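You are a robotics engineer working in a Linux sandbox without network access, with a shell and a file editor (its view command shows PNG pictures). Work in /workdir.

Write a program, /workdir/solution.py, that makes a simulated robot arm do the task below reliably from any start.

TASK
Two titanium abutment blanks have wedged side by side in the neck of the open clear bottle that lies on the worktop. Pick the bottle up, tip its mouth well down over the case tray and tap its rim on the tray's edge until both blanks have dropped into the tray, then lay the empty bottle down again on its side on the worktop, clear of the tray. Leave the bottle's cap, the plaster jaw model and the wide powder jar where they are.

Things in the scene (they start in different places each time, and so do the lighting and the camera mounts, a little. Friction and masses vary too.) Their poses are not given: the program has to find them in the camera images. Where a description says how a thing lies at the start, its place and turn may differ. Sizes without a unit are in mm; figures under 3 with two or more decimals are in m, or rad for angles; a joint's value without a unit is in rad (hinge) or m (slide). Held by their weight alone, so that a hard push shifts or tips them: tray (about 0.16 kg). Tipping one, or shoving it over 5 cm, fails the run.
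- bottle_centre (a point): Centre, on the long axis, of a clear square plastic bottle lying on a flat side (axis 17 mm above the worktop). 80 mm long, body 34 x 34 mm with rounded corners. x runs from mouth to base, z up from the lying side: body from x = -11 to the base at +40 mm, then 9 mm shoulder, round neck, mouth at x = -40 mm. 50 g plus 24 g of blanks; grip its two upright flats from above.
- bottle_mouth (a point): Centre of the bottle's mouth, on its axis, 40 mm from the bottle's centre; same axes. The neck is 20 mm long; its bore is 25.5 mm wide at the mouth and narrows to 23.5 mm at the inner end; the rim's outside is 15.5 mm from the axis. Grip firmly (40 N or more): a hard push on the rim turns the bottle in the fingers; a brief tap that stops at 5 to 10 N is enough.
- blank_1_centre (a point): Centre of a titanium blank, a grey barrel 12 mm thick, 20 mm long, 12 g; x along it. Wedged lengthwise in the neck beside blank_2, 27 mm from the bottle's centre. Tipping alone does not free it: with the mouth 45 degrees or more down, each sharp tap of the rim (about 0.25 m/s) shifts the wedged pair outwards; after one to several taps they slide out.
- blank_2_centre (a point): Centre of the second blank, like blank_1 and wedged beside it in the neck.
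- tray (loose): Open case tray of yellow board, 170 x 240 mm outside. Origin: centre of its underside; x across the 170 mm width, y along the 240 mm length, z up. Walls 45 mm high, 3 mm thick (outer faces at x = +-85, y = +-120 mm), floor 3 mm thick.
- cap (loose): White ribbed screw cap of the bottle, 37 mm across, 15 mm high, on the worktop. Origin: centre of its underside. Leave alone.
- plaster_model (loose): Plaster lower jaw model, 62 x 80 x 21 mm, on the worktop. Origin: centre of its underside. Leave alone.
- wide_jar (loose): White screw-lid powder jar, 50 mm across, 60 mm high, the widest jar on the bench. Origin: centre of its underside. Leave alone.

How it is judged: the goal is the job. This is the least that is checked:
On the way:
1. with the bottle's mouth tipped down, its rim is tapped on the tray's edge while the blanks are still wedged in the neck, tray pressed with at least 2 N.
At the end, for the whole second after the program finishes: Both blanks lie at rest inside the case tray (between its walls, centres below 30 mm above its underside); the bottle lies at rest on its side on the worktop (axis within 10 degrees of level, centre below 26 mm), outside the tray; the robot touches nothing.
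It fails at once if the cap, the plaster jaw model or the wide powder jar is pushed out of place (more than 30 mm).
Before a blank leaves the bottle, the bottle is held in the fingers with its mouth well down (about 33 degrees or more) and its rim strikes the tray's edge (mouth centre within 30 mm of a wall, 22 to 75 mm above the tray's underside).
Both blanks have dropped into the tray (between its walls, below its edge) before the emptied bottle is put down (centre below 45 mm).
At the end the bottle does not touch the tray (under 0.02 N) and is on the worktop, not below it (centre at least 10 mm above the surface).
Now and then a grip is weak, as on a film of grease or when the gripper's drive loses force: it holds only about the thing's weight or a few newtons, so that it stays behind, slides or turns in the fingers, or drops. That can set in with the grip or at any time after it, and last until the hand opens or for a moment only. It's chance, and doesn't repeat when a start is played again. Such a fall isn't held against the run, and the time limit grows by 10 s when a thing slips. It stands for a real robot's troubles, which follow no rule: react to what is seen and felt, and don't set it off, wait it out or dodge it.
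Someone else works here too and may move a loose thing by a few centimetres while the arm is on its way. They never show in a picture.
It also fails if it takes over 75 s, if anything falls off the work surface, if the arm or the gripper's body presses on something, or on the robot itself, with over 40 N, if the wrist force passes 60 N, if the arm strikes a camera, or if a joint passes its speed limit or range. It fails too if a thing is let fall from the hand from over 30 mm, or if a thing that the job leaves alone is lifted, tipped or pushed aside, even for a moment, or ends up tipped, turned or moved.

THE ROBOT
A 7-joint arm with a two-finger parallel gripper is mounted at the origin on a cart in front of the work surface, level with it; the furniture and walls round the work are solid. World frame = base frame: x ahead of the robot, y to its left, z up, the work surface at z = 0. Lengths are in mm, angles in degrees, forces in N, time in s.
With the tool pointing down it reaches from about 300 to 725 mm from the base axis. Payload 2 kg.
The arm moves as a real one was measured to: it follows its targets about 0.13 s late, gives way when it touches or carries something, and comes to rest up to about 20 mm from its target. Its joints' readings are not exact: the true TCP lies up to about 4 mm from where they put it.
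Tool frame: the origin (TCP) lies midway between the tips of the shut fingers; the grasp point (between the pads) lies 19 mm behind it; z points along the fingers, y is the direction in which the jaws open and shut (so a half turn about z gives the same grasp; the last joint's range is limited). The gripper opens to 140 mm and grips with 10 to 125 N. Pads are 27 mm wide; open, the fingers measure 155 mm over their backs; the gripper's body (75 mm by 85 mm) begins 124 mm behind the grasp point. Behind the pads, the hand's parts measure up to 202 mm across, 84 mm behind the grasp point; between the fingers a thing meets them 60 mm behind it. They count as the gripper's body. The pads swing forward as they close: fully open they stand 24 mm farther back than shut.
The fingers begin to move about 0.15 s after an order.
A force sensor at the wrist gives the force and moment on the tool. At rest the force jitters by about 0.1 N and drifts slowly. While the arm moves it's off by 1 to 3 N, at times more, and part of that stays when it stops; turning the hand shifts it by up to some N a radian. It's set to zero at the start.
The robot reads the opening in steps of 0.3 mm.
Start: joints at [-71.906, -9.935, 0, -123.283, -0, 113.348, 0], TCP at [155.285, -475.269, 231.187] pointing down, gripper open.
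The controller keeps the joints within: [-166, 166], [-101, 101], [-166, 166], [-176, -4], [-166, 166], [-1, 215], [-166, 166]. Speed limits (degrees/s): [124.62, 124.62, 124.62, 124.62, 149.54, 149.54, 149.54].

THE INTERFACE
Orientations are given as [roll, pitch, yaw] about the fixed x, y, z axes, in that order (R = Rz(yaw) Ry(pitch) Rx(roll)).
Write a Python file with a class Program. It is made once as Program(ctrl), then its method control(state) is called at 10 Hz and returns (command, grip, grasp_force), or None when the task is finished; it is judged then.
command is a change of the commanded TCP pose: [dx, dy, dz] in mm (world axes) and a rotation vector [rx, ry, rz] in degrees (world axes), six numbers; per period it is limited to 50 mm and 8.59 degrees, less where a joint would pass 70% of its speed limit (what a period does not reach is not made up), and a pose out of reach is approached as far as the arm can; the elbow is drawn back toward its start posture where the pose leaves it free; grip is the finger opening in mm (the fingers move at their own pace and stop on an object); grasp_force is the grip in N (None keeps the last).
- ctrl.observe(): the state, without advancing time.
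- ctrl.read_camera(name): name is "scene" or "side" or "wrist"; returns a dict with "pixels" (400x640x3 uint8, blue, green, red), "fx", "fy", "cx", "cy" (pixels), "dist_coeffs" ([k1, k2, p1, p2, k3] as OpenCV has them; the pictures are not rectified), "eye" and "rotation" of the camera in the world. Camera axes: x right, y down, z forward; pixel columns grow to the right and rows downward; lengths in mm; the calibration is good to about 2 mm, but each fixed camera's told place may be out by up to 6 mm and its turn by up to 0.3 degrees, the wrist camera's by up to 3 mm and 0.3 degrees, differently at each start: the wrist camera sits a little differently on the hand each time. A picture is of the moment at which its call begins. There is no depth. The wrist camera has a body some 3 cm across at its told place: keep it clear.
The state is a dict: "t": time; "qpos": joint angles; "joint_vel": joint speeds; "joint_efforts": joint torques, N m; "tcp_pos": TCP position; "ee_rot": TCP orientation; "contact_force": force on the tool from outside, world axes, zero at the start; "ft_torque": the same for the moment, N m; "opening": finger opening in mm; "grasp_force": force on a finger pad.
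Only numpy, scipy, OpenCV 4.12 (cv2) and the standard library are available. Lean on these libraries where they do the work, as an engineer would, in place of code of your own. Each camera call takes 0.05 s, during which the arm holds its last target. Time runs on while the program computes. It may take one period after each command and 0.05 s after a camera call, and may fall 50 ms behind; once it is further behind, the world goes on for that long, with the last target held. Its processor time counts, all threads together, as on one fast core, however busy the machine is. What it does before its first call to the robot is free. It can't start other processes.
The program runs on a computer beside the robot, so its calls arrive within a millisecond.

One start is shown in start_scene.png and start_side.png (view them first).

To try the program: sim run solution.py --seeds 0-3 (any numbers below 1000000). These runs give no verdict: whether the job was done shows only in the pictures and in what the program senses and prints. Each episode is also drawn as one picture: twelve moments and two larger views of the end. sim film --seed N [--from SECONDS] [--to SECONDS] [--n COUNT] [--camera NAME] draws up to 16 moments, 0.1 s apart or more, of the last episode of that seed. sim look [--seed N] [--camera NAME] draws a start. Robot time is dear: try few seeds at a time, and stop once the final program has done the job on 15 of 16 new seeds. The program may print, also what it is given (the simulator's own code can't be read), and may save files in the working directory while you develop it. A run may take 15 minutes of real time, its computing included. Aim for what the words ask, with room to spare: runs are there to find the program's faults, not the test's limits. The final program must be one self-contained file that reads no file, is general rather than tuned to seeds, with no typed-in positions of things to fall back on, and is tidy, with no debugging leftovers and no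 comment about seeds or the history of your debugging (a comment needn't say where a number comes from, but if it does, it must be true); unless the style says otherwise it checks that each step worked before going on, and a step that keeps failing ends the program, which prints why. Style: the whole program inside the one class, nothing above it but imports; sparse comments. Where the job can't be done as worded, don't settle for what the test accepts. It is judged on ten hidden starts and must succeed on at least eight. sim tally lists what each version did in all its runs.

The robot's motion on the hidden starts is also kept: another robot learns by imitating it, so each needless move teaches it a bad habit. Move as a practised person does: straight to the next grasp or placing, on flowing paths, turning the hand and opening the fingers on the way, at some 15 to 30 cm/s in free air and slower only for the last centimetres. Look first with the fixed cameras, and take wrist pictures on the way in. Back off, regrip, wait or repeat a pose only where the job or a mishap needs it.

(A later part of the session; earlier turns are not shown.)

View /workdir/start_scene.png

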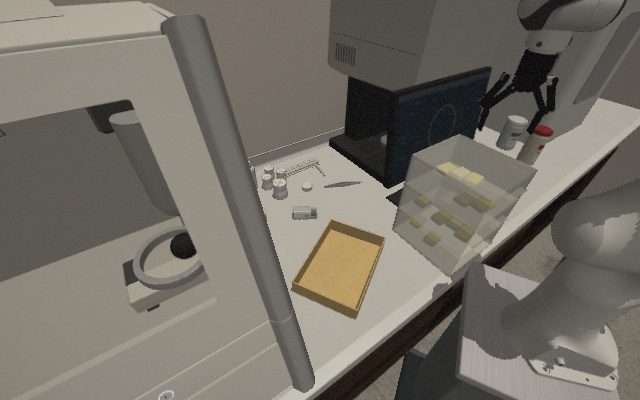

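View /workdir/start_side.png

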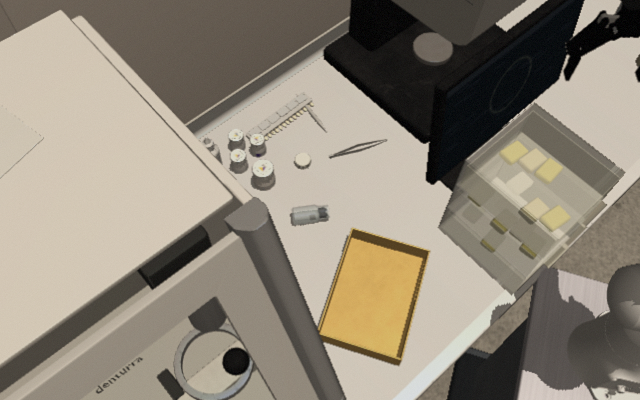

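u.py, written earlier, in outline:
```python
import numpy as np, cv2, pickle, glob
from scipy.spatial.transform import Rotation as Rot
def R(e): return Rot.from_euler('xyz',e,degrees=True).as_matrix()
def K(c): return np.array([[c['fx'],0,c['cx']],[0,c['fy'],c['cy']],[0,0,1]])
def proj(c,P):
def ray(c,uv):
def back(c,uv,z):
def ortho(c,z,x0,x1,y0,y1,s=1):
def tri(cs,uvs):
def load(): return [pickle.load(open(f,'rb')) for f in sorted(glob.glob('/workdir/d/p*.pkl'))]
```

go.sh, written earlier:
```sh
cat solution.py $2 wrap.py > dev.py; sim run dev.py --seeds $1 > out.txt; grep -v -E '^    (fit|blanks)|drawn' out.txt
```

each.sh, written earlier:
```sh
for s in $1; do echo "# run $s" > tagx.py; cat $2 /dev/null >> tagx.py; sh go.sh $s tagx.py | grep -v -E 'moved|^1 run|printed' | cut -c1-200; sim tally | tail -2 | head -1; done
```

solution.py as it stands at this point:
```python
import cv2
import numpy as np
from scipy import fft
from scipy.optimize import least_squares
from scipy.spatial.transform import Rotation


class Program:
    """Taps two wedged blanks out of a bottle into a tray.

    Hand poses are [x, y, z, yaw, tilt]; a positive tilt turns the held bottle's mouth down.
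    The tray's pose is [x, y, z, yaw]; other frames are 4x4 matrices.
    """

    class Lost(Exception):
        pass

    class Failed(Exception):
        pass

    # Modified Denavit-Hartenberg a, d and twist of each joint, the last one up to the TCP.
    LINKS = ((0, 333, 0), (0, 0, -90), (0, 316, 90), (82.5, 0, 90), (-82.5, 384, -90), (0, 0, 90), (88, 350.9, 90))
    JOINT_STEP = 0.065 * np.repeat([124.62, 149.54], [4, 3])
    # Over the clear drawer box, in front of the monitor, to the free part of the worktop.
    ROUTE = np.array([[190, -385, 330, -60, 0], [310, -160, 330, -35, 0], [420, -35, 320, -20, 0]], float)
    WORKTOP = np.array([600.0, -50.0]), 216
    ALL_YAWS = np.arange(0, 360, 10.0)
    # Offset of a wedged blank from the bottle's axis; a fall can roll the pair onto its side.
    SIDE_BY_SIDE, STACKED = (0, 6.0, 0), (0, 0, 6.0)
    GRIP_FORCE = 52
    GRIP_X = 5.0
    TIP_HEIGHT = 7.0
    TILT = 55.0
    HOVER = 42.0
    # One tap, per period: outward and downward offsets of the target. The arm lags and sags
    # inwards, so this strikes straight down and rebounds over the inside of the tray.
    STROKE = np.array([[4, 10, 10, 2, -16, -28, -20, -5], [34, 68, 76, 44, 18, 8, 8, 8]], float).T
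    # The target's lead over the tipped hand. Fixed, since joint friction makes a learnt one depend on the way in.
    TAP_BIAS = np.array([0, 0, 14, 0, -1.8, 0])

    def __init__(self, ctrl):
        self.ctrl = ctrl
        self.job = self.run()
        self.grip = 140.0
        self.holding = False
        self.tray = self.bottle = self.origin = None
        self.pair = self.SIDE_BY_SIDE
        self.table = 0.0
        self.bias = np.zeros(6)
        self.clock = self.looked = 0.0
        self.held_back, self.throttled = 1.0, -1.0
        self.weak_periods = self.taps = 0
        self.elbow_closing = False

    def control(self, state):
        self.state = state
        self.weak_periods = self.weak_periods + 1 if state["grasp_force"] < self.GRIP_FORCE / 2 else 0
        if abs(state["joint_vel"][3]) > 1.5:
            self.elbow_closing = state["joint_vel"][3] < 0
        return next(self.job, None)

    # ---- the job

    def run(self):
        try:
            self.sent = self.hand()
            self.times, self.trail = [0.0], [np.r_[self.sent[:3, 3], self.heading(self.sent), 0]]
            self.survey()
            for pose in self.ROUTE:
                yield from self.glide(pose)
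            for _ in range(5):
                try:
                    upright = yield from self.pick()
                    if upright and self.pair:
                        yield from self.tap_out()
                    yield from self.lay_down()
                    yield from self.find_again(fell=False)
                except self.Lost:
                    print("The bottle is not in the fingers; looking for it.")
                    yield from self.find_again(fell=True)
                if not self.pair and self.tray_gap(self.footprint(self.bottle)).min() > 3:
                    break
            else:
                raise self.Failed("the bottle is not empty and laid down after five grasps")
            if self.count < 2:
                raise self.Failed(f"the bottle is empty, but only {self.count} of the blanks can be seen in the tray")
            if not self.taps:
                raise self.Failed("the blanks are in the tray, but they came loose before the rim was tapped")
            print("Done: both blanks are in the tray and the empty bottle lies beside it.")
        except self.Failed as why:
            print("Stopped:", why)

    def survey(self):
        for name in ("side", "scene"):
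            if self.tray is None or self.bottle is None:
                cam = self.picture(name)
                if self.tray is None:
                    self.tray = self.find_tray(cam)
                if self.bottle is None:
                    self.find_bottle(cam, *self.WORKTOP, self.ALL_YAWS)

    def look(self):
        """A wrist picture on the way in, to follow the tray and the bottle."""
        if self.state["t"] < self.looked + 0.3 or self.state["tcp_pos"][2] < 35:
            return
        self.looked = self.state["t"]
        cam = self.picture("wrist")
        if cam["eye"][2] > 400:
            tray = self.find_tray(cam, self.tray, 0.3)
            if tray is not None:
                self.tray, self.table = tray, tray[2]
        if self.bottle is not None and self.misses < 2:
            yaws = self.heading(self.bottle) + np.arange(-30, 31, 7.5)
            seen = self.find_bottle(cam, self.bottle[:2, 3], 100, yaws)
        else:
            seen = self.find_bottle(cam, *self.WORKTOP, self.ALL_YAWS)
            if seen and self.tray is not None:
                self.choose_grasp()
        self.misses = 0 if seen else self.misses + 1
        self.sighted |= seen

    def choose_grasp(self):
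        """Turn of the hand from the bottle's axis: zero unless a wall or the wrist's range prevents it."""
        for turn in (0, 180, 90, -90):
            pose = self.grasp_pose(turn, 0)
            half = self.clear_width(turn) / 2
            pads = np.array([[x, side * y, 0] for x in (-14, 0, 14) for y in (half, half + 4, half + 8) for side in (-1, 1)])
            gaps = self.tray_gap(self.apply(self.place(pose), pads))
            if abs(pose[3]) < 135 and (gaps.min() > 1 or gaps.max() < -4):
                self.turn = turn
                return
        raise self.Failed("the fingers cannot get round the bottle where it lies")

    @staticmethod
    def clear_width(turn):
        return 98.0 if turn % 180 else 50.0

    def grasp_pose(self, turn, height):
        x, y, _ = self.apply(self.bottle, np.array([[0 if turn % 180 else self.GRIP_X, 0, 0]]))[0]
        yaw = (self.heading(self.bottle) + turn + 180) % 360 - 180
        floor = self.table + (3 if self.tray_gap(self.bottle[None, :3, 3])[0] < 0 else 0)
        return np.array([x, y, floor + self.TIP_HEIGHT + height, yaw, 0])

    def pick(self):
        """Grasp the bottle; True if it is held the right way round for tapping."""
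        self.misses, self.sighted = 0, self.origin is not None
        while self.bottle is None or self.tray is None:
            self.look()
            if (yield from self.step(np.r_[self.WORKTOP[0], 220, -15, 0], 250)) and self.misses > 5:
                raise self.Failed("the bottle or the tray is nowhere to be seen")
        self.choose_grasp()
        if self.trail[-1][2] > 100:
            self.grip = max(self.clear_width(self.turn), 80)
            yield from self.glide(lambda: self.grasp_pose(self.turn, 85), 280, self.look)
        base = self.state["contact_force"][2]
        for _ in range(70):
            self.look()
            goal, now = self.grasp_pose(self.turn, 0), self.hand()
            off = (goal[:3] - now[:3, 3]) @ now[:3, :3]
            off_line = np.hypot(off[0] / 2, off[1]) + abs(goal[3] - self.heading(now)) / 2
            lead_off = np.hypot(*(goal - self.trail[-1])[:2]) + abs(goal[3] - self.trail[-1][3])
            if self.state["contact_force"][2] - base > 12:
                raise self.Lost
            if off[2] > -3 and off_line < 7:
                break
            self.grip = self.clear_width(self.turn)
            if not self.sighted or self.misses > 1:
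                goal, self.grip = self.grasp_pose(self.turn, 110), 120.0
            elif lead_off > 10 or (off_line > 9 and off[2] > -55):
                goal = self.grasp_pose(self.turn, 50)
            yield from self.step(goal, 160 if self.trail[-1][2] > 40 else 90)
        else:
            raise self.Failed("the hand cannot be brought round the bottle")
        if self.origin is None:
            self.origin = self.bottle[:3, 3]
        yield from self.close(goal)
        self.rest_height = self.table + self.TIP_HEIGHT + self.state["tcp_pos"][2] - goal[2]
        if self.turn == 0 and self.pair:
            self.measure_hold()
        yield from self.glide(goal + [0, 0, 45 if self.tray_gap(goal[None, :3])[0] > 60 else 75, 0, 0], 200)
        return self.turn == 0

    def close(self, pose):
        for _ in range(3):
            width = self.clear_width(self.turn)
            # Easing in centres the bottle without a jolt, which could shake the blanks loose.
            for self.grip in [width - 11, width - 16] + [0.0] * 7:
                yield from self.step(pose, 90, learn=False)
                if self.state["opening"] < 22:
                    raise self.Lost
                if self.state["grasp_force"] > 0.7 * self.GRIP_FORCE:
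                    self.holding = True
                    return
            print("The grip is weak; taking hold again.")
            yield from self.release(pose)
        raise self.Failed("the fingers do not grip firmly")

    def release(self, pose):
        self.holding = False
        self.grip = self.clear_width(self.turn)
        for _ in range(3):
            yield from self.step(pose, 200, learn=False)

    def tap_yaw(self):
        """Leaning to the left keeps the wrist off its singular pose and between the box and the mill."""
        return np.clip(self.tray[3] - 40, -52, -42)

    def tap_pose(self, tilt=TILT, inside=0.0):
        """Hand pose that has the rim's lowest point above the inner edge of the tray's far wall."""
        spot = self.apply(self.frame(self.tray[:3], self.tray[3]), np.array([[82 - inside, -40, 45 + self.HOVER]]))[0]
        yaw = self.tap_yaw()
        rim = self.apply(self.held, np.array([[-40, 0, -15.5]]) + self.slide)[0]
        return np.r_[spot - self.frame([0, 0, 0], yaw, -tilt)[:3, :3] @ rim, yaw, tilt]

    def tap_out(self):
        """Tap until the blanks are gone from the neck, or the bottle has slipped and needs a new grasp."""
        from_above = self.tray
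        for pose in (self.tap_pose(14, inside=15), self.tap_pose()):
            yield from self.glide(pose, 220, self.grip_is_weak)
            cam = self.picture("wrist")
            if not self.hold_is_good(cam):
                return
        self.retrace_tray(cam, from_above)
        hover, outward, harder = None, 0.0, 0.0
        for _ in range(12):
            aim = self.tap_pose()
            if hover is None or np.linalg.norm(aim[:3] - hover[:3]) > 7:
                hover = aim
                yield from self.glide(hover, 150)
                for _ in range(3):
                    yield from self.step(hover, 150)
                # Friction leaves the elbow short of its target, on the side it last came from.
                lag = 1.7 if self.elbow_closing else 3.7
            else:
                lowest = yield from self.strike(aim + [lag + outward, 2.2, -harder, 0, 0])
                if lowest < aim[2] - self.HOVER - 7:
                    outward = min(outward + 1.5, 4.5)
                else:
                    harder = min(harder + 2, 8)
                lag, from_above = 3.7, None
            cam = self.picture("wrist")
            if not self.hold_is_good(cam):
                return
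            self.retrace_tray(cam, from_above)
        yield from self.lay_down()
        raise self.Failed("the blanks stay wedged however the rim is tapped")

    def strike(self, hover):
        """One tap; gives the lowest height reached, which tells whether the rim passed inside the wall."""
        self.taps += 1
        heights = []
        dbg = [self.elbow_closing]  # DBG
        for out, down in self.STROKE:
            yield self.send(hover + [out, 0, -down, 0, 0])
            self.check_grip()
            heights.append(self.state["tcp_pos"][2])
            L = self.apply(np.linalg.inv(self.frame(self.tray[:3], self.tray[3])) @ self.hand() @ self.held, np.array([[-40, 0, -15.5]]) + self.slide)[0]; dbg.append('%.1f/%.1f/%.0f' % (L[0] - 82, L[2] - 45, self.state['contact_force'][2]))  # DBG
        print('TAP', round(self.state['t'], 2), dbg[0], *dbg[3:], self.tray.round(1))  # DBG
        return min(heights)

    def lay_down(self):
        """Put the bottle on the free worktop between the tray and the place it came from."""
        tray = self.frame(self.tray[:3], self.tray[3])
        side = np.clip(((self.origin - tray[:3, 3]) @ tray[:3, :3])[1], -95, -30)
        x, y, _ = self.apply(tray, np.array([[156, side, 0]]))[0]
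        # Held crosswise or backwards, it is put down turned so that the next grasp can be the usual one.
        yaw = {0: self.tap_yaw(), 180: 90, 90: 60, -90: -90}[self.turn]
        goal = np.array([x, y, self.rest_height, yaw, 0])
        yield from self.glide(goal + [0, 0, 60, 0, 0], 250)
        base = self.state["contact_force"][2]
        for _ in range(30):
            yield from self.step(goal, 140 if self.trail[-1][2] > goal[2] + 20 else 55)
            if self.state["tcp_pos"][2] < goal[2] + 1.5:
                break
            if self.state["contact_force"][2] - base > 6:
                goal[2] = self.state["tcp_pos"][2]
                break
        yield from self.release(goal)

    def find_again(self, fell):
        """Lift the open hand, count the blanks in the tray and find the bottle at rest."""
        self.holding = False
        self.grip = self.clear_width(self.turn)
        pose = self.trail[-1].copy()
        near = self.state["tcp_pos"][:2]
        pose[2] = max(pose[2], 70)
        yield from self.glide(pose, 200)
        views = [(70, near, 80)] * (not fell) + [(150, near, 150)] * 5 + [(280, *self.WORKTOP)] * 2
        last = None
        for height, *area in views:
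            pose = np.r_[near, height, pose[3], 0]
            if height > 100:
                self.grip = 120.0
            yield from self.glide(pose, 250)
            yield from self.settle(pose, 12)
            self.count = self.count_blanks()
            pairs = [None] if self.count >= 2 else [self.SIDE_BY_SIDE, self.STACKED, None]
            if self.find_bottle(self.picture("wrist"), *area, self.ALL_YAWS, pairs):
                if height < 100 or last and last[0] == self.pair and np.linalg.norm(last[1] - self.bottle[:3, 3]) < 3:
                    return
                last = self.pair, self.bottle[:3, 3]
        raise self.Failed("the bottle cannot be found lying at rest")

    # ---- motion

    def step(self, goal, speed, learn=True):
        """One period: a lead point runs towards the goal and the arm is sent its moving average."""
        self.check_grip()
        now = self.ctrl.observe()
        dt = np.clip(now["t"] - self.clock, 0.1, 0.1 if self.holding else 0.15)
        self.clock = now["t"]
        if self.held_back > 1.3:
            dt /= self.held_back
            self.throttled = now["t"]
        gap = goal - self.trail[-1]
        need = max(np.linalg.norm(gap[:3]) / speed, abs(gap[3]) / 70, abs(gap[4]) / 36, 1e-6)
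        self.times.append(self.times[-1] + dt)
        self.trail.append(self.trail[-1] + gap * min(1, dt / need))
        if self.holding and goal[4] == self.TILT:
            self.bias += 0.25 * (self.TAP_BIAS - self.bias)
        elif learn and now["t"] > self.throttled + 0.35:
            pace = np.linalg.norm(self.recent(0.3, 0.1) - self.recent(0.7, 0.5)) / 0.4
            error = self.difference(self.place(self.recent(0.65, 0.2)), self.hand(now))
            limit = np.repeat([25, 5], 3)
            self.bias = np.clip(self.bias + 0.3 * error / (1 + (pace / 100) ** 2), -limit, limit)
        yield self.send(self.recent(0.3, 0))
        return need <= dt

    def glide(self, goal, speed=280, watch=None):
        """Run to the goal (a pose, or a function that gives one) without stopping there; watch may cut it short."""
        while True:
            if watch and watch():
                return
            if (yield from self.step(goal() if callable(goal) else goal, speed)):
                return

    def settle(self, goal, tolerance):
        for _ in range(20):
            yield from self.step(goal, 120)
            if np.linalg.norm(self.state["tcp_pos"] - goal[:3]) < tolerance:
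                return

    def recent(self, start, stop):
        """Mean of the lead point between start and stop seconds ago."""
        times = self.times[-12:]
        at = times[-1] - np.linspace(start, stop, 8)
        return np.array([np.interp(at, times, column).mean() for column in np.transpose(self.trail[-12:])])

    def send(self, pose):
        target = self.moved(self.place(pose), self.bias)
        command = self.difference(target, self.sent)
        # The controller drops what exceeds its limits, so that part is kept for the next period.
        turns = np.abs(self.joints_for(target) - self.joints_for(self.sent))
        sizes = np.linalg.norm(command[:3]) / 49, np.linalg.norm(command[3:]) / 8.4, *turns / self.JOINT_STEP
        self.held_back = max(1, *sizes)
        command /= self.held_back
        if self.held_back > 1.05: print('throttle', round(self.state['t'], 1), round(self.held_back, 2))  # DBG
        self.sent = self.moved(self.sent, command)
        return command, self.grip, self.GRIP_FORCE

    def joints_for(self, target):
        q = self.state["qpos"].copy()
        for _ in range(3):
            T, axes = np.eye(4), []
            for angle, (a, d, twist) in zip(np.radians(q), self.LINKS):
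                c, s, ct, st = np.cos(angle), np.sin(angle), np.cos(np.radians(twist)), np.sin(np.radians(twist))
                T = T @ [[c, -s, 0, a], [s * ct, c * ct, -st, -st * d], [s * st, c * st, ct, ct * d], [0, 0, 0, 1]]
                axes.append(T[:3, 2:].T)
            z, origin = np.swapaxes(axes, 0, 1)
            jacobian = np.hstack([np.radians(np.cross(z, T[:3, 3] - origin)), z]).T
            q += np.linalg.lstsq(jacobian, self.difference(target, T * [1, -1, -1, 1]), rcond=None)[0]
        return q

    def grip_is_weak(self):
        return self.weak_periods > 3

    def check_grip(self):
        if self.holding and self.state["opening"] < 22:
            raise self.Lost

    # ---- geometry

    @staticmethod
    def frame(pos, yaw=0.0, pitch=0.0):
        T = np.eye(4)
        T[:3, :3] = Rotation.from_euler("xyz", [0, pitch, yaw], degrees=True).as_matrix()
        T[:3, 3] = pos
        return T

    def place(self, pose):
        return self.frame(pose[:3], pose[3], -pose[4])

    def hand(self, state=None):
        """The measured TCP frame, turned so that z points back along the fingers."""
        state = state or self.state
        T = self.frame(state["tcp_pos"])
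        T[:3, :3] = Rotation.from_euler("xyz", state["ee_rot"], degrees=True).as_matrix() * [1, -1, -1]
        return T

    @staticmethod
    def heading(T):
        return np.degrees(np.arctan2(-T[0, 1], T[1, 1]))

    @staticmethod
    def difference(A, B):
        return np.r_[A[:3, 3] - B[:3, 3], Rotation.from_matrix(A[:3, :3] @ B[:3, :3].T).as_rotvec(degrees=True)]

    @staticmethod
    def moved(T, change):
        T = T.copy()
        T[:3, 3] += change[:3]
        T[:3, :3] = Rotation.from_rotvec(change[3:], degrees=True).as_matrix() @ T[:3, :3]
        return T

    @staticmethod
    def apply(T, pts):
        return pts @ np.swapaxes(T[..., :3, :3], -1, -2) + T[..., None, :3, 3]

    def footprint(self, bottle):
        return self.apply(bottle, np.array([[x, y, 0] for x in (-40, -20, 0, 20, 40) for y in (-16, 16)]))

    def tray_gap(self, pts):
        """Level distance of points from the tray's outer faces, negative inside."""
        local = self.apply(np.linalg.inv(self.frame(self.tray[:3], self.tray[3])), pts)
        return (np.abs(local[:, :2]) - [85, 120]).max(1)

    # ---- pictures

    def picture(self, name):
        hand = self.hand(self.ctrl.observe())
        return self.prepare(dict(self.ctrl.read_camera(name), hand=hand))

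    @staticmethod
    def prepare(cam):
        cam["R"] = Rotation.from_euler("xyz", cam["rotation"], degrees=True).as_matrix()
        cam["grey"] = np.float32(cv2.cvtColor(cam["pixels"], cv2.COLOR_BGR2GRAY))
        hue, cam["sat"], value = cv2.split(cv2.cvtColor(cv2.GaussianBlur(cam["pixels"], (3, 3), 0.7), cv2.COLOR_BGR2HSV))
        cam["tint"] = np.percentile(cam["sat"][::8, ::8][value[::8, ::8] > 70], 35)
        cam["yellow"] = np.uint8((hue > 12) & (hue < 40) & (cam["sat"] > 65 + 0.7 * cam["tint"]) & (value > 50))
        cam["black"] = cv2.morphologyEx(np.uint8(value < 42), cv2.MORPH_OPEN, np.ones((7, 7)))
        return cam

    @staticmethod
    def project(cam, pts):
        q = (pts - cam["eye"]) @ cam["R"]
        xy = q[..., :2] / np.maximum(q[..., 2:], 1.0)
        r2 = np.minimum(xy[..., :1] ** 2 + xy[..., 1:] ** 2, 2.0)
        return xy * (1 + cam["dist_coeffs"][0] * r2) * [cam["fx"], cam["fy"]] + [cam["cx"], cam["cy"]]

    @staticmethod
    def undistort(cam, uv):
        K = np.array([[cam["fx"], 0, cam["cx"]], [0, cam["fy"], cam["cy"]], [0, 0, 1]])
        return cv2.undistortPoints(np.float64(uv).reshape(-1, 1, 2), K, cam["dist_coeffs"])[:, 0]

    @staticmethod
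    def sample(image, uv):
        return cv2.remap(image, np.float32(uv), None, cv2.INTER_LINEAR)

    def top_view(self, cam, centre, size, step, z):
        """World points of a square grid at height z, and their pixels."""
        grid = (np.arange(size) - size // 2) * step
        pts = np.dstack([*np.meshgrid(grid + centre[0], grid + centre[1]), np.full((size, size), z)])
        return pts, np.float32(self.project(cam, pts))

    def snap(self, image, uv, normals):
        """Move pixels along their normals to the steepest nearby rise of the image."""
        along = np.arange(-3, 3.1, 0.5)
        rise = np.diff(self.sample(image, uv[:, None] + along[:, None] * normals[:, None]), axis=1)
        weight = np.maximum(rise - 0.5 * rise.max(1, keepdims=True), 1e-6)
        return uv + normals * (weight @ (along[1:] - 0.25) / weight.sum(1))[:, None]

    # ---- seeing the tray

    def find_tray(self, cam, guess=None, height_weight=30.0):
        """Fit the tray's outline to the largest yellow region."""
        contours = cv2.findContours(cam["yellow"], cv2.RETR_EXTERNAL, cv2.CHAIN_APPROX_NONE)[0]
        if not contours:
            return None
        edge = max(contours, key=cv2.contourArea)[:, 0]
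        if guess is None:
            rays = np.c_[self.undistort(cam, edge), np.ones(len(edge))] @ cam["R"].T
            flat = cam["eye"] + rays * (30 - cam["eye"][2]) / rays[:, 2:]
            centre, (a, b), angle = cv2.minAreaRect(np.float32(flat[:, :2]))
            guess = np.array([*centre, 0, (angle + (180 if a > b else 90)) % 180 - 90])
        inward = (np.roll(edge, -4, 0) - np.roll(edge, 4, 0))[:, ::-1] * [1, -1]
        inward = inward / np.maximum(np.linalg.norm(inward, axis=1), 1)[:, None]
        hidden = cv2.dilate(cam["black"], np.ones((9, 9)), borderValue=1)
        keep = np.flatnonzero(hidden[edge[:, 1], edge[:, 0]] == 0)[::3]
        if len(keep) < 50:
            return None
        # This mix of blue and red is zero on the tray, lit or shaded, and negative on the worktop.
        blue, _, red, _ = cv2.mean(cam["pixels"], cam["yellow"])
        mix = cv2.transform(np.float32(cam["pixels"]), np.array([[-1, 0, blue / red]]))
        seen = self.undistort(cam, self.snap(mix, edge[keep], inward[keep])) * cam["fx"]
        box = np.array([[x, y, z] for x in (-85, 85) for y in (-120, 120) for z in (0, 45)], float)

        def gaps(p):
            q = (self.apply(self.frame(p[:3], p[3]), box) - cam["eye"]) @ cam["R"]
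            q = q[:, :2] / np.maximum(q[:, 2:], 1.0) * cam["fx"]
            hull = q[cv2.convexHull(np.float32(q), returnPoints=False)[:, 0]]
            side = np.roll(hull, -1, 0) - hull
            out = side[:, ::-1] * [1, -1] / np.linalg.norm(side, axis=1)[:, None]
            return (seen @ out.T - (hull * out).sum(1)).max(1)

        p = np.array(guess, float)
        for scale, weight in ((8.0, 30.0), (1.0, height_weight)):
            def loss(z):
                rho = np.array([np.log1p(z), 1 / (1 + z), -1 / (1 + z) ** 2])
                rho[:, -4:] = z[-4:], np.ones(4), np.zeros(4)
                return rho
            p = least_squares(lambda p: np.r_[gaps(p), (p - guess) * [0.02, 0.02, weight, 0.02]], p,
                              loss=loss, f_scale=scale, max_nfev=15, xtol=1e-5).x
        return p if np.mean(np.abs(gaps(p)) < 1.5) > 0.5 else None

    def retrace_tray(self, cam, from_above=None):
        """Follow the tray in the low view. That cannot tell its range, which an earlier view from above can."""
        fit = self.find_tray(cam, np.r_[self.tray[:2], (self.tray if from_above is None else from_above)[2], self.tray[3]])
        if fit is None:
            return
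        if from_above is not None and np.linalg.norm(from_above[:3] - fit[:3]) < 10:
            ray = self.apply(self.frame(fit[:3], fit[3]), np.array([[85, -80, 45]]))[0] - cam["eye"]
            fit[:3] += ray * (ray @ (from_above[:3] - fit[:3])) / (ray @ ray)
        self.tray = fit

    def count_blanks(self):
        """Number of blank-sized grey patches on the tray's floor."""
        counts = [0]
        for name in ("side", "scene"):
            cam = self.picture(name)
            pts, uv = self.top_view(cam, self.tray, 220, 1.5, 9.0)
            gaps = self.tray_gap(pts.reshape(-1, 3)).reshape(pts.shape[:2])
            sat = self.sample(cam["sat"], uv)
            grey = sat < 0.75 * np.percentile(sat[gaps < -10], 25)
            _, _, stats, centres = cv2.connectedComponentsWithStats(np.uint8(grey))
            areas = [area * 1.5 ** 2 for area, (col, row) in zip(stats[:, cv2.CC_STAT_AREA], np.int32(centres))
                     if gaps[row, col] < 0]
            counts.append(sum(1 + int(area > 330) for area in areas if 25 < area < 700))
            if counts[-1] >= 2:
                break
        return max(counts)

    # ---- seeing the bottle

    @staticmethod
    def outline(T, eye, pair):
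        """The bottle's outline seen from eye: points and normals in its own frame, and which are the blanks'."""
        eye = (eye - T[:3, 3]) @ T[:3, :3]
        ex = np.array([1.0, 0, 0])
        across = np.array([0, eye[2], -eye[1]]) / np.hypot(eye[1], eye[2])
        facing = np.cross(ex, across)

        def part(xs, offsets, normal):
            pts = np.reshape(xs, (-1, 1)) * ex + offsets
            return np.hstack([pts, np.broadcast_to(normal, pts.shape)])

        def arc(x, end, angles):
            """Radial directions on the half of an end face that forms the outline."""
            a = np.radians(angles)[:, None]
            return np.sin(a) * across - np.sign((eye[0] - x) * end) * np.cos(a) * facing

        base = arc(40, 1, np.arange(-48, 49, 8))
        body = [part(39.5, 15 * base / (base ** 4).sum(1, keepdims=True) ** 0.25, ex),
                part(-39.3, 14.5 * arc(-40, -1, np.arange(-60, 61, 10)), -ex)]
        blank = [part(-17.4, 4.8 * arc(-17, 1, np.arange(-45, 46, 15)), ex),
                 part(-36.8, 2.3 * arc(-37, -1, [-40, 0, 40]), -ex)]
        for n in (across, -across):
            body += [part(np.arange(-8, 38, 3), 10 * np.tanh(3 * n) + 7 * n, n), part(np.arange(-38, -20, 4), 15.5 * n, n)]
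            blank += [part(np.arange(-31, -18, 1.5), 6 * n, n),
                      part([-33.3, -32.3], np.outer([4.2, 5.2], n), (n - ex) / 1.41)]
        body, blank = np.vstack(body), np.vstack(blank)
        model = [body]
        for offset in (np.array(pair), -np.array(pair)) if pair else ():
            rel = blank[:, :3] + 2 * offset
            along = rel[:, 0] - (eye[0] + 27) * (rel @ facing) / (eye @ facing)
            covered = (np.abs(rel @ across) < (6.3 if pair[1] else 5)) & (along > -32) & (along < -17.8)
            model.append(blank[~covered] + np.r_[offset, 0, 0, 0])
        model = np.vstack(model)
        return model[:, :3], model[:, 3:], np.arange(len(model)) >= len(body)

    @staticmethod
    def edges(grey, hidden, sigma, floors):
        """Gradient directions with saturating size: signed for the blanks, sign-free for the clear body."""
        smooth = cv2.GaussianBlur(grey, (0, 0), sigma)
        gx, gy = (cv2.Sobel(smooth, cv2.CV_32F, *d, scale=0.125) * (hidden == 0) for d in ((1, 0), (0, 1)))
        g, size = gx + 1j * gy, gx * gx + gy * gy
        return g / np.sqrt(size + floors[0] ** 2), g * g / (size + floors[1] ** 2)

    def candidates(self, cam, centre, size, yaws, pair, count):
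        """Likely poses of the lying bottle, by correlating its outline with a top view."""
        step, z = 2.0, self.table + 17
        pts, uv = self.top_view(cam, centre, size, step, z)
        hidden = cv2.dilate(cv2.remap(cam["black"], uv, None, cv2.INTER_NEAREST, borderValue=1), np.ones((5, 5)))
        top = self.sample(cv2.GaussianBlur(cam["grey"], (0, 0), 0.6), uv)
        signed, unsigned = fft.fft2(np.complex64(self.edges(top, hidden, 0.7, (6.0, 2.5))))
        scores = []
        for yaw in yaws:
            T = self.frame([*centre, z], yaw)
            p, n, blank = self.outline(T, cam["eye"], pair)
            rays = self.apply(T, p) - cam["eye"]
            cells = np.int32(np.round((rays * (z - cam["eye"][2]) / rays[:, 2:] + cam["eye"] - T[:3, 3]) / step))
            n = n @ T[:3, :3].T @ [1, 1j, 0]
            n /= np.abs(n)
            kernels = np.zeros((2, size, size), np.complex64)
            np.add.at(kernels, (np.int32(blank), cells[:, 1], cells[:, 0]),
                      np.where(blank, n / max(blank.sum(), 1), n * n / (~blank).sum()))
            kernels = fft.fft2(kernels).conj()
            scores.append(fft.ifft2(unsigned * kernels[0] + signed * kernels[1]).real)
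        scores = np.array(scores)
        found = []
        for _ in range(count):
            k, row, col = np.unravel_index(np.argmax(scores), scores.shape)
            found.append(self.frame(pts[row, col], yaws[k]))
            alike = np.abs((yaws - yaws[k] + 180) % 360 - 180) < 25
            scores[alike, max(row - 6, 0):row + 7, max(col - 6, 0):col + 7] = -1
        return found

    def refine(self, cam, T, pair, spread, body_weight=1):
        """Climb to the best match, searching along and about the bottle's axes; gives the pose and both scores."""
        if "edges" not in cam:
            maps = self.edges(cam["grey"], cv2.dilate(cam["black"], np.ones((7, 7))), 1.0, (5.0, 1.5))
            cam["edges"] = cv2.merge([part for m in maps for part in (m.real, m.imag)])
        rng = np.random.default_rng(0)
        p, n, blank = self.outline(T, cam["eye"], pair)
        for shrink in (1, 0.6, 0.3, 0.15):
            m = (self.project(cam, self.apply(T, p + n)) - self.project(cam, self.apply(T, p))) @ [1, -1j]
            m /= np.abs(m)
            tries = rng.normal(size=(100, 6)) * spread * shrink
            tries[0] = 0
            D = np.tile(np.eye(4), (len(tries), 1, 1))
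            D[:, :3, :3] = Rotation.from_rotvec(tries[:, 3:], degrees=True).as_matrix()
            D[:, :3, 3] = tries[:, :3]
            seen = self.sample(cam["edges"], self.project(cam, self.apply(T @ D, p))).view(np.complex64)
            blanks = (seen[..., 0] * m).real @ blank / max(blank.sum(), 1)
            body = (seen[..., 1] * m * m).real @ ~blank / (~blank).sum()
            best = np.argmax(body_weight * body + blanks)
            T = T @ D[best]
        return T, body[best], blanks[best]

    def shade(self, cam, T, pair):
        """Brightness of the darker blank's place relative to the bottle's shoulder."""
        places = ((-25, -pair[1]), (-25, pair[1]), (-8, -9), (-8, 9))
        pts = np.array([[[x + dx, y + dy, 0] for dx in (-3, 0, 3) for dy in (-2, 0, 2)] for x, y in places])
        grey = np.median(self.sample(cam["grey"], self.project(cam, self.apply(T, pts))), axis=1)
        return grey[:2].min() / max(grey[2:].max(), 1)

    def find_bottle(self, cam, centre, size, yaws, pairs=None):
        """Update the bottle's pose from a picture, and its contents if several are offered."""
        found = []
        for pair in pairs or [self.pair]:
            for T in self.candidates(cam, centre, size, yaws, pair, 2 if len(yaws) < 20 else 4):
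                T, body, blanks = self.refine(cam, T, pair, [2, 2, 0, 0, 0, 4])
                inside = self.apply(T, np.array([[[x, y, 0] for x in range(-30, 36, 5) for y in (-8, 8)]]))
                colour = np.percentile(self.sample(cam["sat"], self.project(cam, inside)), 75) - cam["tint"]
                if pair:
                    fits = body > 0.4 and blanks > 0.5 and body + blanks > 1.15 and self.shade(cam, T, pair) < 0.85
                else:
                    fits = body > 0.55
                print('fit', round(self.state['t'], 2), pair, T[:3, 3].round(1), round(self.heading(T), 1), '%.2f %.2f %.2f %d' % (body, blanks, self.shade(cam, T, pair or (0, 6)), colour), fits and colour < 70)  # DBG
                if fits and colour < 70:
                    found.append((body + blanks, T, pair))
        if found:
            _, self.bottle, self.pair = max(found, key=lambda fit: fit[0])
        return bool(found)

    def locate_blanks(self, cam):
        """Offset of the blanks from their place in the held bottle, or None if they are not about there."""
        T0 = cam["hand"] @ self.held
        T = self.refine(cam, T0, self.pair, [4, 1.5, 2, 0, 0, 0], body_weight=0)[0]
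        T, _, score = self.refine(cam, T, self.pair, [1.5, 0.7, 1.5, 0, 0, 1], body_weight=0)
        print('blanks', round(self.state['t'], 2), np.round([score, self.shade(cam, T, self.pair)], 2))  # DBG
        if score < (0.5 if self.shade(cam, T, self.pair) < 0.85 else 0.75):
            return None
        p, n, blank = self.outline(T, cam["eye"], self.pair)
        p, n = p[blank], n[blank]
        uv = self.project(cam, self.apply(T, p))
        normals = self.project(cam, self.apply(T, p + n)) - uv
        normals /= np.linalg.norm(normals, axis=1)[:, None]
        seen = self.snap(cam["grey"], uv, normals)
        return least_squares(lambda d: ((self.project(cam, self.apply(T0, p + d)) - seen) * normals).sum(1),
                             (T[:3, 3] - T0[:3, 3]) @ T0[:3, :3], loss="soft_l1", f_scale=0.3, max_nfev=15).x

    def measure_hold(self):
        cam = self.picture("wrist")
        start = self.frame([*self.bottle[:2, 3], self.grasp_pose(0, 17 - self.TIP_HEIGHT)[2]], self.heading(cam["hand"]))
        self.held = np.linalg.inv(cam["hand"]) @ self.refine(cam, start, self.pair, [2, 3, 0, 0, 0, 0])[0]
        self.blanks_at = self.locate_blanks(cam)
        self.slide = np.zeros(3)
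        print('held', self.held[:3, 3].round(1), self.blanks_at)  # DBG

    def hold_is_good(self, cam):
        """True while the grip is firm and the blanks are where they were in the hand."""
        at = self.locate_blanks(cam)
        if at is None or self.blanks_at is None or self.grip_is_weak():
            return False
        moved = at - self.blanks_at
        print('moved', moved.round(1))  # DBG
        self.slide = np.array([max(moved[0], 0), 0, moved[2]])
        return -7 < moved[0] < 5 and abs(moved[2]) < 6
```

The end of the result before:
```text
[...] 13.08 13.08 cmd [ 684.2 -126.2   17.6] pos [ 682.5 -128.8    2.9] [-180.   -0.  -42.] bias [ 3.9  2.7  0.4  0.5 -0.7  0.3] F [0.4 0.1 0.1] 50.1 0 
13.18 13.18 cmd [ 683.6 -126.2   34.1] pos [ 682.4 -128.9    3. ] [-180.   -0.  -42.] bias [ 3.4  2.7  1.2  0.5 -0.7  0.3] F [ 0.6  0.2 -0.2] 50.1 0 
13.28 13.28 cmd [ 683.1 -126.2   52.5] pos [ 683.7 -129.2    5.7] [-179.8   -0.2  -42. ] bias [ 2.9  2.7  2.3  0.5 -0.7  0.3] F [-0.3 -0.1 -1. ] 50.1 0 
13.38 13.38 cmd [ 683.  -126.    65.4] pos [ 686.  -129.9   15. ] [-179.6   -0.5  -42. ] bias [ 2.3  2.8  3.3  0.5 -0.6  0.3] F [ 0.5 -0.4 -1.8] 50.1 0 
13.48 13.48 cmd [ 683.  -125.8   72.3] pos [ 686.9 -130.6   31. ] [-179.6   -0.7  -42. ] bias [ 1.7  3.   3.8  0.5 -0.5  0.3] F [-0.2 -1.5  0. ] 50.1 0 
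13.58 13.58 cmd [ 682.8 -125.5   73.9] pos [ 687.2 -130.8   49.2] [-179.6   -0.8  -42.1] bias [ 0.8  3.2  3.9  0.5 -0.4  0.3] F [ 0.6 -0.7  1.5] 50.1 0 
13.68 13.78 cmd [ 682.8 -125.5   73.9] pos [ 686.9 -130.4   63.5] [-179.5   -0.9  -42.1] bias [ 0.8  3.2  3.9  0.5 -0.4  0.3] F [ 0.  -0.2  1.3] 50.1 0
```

```bash
cd /workdir && python3 - <<'E'
s=open('solution.py').read()
def R(a,b):
    global s
    assert s.count(a)==1,a
    s=s.replace(a,b)
R("if off[2] > -3 and","if off[2] > -5 and")
R("goal = np.array([x, y, self.rest_height, yaw, 0])","goal = np.array([x, y, self.rest_height - 2, yaw, 0])")
R('["tcp_pos"][2] < goal[2] + 1.5','["tcp_pos"][2] < self.rest_height + 3')
open('solution.py','w').write(s)
E
cat > vA.py <<'E'
Program.STROKE = np.array([[4, 10, 10, 0, -10, -20, -26, -18, -5], [34, 68, 76, 54, 42, 18, 8, 8, 8]], float).T
E
sh each.sh "25 26 11" vA.py | grep -v throttle
```

```text
seed 25: ran (13.9 s)
  peaks (forces smoothed over 0.04 s; joint_speed as a share of its limit): {'wrist_N': 11.82, 'joint_speed': 0.66}
    held [-4.2 -2.3  6.3] [ 0.30496255  0.11028685 -1.98479669]
    TAP 8.95 True 0.8/17.1/-2 2.5/-1.2/11 6.4/-0.3/0 2.8/1.5/-1 -3.7/10.7/-1 -7.3/26.7/-1 -6.0/40.9/1 [462.1  22.8  -2.8  -9.2]
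    Done: both blanks are in the tray and the empty bottle lies beside it.
    tag 4235
version 25, dev.py: 1 runs, on seeds 25; peak wrist force 12 N, highest fall 24 mm, largest shift of a thing to be left alone 0 mm
seed 26: ran (13.35 s, 0.05 s of it while the program computed)
  peaks (forces smoothed over 0.04 s; joint_speed as a share of its limit): {'wrist_N': 11.58, 'joint_speed': 0.56}
    held [-6.2 -0.1  6.3] [-7.13030633e-01  2.80158608e-03  2.95570027e+00]
    TAP 8.4 True 1.5/16.5/-1 3.3/0.2/6 6.7/1.0/-0 3.5/2.3/-1 -3.1/10.6/-2 -6.8/26.0/1 -5.6/40.1/1 [ 4.707e+02  4.110e+01 -4.800e+00  3.000e-01]
    Done: both blanks are in the tray and the empty bottle lies beside it.
    tag 4357
version 26, dev.py: 1 runs, on seeds 26; peak wrist force 12 N, highest fall 29 mm, largest shift of a thing to be left alone 0 mm
seed 11: ran (13.7 s)
  peaks (forces smoothed over 0.04 s; joint_speed as a share of its limit): {'wrist_N': 10.8, 'joint_speed': 0.65}
    held [-8.4  0.7  5.5] [ 0.25017272  0.20598226 -0.81012565]
    TAP 8.75 True 2.6/12.9/-1 3.9/-0.7/9 6.4/0.3/-0 4.3/2.1/-2 -1.0/11.2/-2 -4.8/26.9/1 -4.6/40.9/0 [515.3 -50.4  -3.3   5.9]
    Done: both blanks are in the tray and the empty bottle lies beside it.
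    WEAK [(5.3, 15, 33.3)]
    tag 4267
version 27, dev.py: 1 runs, on seeds 11; peak wrist force 11 N, highest fall 22 mm, largest shift of a thing to be left alone 0 mm
```

```bash
cd /workdir && cat > vB.py <<'E'
Program.STROKE = np.array([[3, 8.5, 7, -7, -14, -20, -24, -16, -5], [34, 68, 77, 56, 45, 20, 8, 8, 8]], float).T
E
sh each.sh "26 27 28 29" vB.py | grep -v throttle
```

```text
seed 26: ran (13.36 s, 0.06 s of it while the program computed)
  peaks (forces smoothed over 0.04 s; joint_speed as a share of its limit): {'wrist_N': 12.15, 'joint_speed': 0.56}
    held [-6.1 -0.   6.3] [-0.80553495 -0.07486823  3.07122923]
    TAP 8.41 True 0.9/16.3/-1 2.1/0.1/6 4.1/0.8/1 0.8/1.9/-1 -5.1/9.5/-2 -7.0/25.1/1 -4.2/39.8/1 [ 4.707e+02  4.110e+01 -4.700e+00  3.000e-01]
    Done: both blanks are in the tray and the empty bottle lies beside it.
    tag 4357
version 28, dev.py: 1 runs, on seeds 26; peak wrist force 12 N, highest fall 24 mm, largest shift of a thing to be left alone 0 mm
seed 27: ran (13.45 s, 0.05 s of it while the program computed)
  peaks (forces smoothed over 0.04 s; joint_speed as a share of its limit): {'wrist_N': 11.97, 'joint_speed': 0.5}; upsets: ['tray was moved 32 mm at 2.8 s']
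    held [-5.   1.6  7.4] [ 0.14374004  0.12846951 -3.15144155]
    TAP 8.5 True 0.9/18.7/2 -0.0/-2.5/13 2.9/-1.5/2 -1.5/-0.2/-1 -7.9/8.2/-1 -9.4/24.6/1 -5.8/39.8/2 [436.3  50.3  -2.7 -10.4]
    Done: both blanks are in the tray and the empty bottle lies beside it.
    tag 4446
version 29, dev.py: 1 runs, on seeds 27; peak wrist force 12 N, highest fall 23 mm, largest shift of a thing to be left alone 0 mm
seed 28: ran (13.76 s, 0.06 s of it while the program computed)
  peaks (forces smoothed over 0.04 s; joint_speed as a share of its limit): {'wrist_N': 9.11, 'joint_speed': 0.53}
    held [-5.3 -1.4  7.4] [ 0.2604436   0.2091462  -3.43485402]
    TAP 8.71 True -0.3/18.2/-0 -2.5/-4.4/13 -4.1/-11.2/-3 -6.1/-8.3/-4 -8.2/4.6/-2 -7.6/24.0/-1 -3.8/40.5/1 [441.8  74.5  -3.9   3.8]
    Done: both blanks are in the tray and the empty bottle lies beside it.
    tag 4233
version 30, dev.py: 1 runs, on seeds 28; peak wrist force 9 N, highest fall 22 mm, largest shift of a thing to be left alone 0 mm
seed 29: ran (13.86 s, 0.06 s of it while the program computed)
  peaks (forces smoothed over 0.04 s; joint_speed as a share of its limit): {'wrist_N': 12.62, 'joint_speed': 0.65}
    held [-6.9  0.2  6.5] [-0.01735609  0.23460331  0.85434952]
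    TAP 8.81 True 1.1/16.0/1 2.7/-1.2/8 4.0/-0.4/1 -0.3/1.2/-3 -6.1/10.4/-3 -8.0/26.8/-1 -5.0/41.3/2 [458.9  59.4  -2.6 -11.9]
    Done: both blanks are in the tray and the empty bottle lies beside it.
    tag 4499
version 31, dev.py: 1 runs, on seeds 29; peak wrist force 13 N, highest fall 25 mm, largest shift of a thing to be left alone 0 mm
```

```bash
cd /workdir && python3 - <<'E'
s=open('solution.py').read()
a=s.index("    # One tap, per"); b=s.index("    # The target's lead")
s=s[:a]+'''    # One tap, per period: outward and downward offsets of the target. The arm lags and sags inwards, so this
    # strikes straight down, stays low while the blanks slide out and rises over the inside of the tray.
    STROKE = np.array([[3.5, 9.3, 7.7, -6.5, -14, -20, -24, -16, -5], [34, 68, 77, 56, 45, 20, 8, 8, 8]]).T
'''+s[b:]
open('solution.py','w').write(s)
E
python3 - <<'E'
from u import *
import itertools
for f in sorted(glob.glob('d/r_*.pkl')):
    log,pics=pickle.load(open(f,'rb'))
    tc=[i for i,l in enumerate(log) if l[4]==0][0]
    print(f[4:8],[(k,round(next(g)[0]['t'],1)) for k,g in itertools.groupby(log[:tc+1],key=lambda l:l[4])],[ (round(c['st']['t'],1),int(c['eye'][2])) for c in pics if c['name']=='wrist'][:4])
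E
```

```text
4211 [(140.0, 0.0), (54.0, 2.1), (0.0, 4.5)] [(2.1, 545), (2.5, 526), (2.9, 466), (3.2, 402)]
4215 [(140.0, 0.0), (80, 2.3), (50.0, 3.7), (0.0, 5.0)] [(2.3, 545), (2.6, 528), (3.0, 474), (3.3, 414)]
4233 [(140.0, 0.0), (80, 2.2), (50.0, 3.5), (39.0, 4.6), (34.0, 4.7), (0.0, 4.8)] [(2.2, 545), (2.6, 526), (2.9, 466), (3.3, 402)]
4235 [(140.0, 0.0), (80, 2.1), (50.0, 3.5), (39.0, 4.5), (34.0, 4.7), (0.0, 4.8)] [(2.1, 545), (2.5, 527), (2.9, 468), (3.2, 404)]
4243 [(140.0, 0.0), (80, 2.1), (50.0, 3.5), (0.0, 4.8)] [(2.1, 545), (2.5, 527), (2.9, 468), (3.2, 404)]
4265 [(140.0, 0.0), (80, 2.2), (50.0, 3.5), (0.0, 4.8)] [(2.2, 545), (2.6, 527), (2.9, 469), (3.3, 407)]
4267 [(140.0, 0.0), (80, 2.1), (50.0, 3.5), (39.0, 4.7), (34.0, 4.8), (0.0, 4.8)] [(2.1, 545), (2.5, 528), (2.9, 474), (3.2, 415)]
4278 [(140.0, 0.0), (80, 2.3), (50.0, 3.5), (39.0, 4.7), (34.0, 4.8), (0.0, 4.9)] [(2.3, 545), (2.6, 524), (3.0, 457), (3.3, 386)]
4281 [(140.0, 0.0), (54.0, 2.2), (0.0, 5.0)] [(2.2, 545), (2.6, 528), (2.9, 473), (3.3, 413)]
4292 [(140.0, 0.0), (80, 2.2), (50.0, 3.6), (0.0, 4.9)] [(2.2, 545), (2.6, 527), (2.9, 471), (3.3, 409)]
4315 [(140.0, 0.0), (80, 2.1), (50.0, 3.4), (0.0, 4.5)] [(2.1, 545), (2.5, 525), (2.9, 460), (3.2, 390)]
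4344 [(140.0, 0.0), (80, 2.3), (50.0, 3.7), (39.0, 5.1), (34.0, 5.2), (0.0, 5.3)] [(2.3, 545), (2.6, 528), (3.0, 476), (3.3, 418)]
4357 [(140.0, 0.0), (80, 2.2), (50.0, 3.4), (39.0, 4.5), (34.0, 4.6), (0.0, 4.7)] [(2.2, 545), (2.6, 525), (2.9, 462), (3.3, 393)]
4361 [(140.0, 0.0), (80, 2.2), (50.0, 3.6), (0.0, 4.9)] [(2.2, 545), (2.6, 527), (2.9, 472), (3.3, 412)]
4391 [(140.0, 0.0), (80, 2.5), (50.0, 3.7), (0.0, 5.1)] [(2.3, 545), (2.6, 537), (3.0, 488), (3.3, 425)]
4398 [(140.0, 0.0), (80, 2.2), (50.0, 3.6), (0.0, 4.8)] [(2.2, 545), (2.6, 528), (2.9, 473), (3.3, 411)]
4399 [(140.0, 0.0), (80, 2.2), (50.0, 3.5), (0.0, 4.7)] [(2.2, 545), (2.5, 526), (2.9, 468), (3.2, 406)]
4441 [(140.0, 0.0), (54.0, 2.1), (0.0, 5.0)] [(2.1, 545), (2.5, 527), (2.9, 473), (3.2, 416)]
4444 [(140.0, 0.0), (80, 2.2), (50.0, 3.5), (0.0, 4.8)] [(2.2, 545), (2.6, 527), (2.9, 468), (3.3, 405)]
4446 [(140.0, 0.0), (80, 2.2), (50.0, 3.4), (39.0, 4.5), (34.0, 4.6), (0.0, 4.7)] [(2.2, 545), (2.5, 525), (2.9, 461), (3.2, 392)]
4486 [(140.0, 0.0), (80, 2.2), (50.0, 3.4), (0.0, 4.7)] [(2.2, 545), (2.6, 525), (2.9, 463), (3.3, 396)]
4499 [(140.0, 0.0), (80, 2.2), (50.0, 3.5), (39.0, 4.6), (34.0, 4.7), (0.0, 4.8)] [(2.2, 545), (2.6, 527), (2.9, 468), (3.3, 404)]
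4500 [(140.0, 0.0), (80, 2.2), (50.0, 3.5), (0.0, 4.6)] [(2.2, 545), (2.6, 526), (2.9, 465), (3.3, 400)]
4535 [(140.0, 0.0), (80, 2.2), (50.0, 3.4), (39.0, 4.6), (34.0, 4.7), (0.0, 4.8)] [(2.2, 545), (2.6, 525), (2.9, 460), (3.3, 390)]
4540 [(140.0, 0.0), (80, 2.3), (50.0, 3.6), (0.0, 5.1)] [(2.3, 545), (2.6, 527), (3.0, 469), (3.3, 408)]
4543 [(140.0, 0.0), (80, 2.2), (50.0, 3.6), (0.0, 4.7)] [(2.2, 545), (2.6, 527), (2.9, 472), (3.3, 411)]
4551 [(140.0, 0.0), (80, 2.1), (120.0, 3.5), (50.0, 3.9), (39.0, 5.2), (34.0, 5.3), (0.0, 5.5)] [(2.1, 545), (2.5, 528), (2.9, 475), (3.2, 416)]
```

```bash
cd /workdir && python3 - <<'E'
s=open('solution.py').read()
def R(a,b):
    global s
    assert s.count(a)==1,a
    s=s.replace(a,b)
R("""            for self.grip in [width - 11, width - 16] + [0.0] * 7:
""","""            for opening in [width - 11, width - 16] + [0.0] * 7:
                self.grip = opening
""")
R("""            pads = np.array([[x, side * y, 0] for x in (-14, 0, 14) for y in (half, half + 4, half + 8) for side in (-1, 1)])
""","""            pads = np.array([[x, side * (half + y), 0] for x in (-14, 0, 14) for y in (0, 4, 8) for side in (-1, 1)])
""")
R("""            body += [part(np.arange(-8, 38, 3), 10 * np.tanh(3 * n) + 7 * n, n), part(np.arange(-38, -20, 4), 15.5 * n, n)]
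""","""            body += [part(np.arange(-8, 38, 3), 10 * np.tanh(3 * n) + 7 * n, n),
                     part(np.arange(-38, -20, 4), 15.5 * n, n)]
""")
R("""        hue, cam["sat"], value = cv2.split(cv2.cvtColor(cv2.GaussianBlur(cam["pixels"], (3, 3), 0.7), cv2.COLOR_BGR2HSV))
""","""        smooth = cv2.GaussianBlur(cam["pixels"], (3, 3), 0.7)
        hue, cam["sat"], value = cv2.split(cv2.cvtColor(smooth, cv2.COLOR_BGR2HSV))
""")
R("""        if self.held_back > 1.3:
""","""        # While the joints' speed limits hold the arm back, the lead point waits and no bias is learnt.
        if self.held_back > 1.3:
""")
open('solution.py','w').write(s)
E
sed -i "s/^MODES=.*/MODES={4500:'back',4243:'lift'}/" inj.py; sh go.sh 5 inj.py | grep -v -E 'moved|throttle'| cut -c1-200; sim tally | tail -2; awk 'length>120 && !/DBG/ {print FILENAME": "FNR}' solution.py
```

```text
seed 5: ran (12.57 s, 0.07 s of it while the program computed)
  peaks (forces smoothed over 0.04 s; joint_speed as a share of its limit): {'wrist_N': 12.19, 'joint_speed': 0.48}
  printed:
    MODE back
    held [-5.9  0.6  7.6] [-3.49955885e-02  2.15942876e-03 -2.45524403e+00]
    TAP 8.93 True 0.8/18.3/-3 0.7/-2.8/8 3.5/-1.8/-2 -1.3/-0.3/-5 -7.9/8.5/-5 -9.7/25.0/-2 -6.0/40.2/-1 [436.8  66.3  -4.3 -11.8]
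    INJECT 9.075
    The bottle is not in the fingers; looking for it.
    Done: both blanks are in the tray and the empty bottle lies beside it.
    tag 4500
1 run
version 32, dev.py: 1 runs, on seeds 5; peak wrist force 12 N, highest fall 28 mm, largest shift of a thing to be left alone 0 mm
The program as it stands hasn't run.
solution.py: 520
solution.py: 688
```

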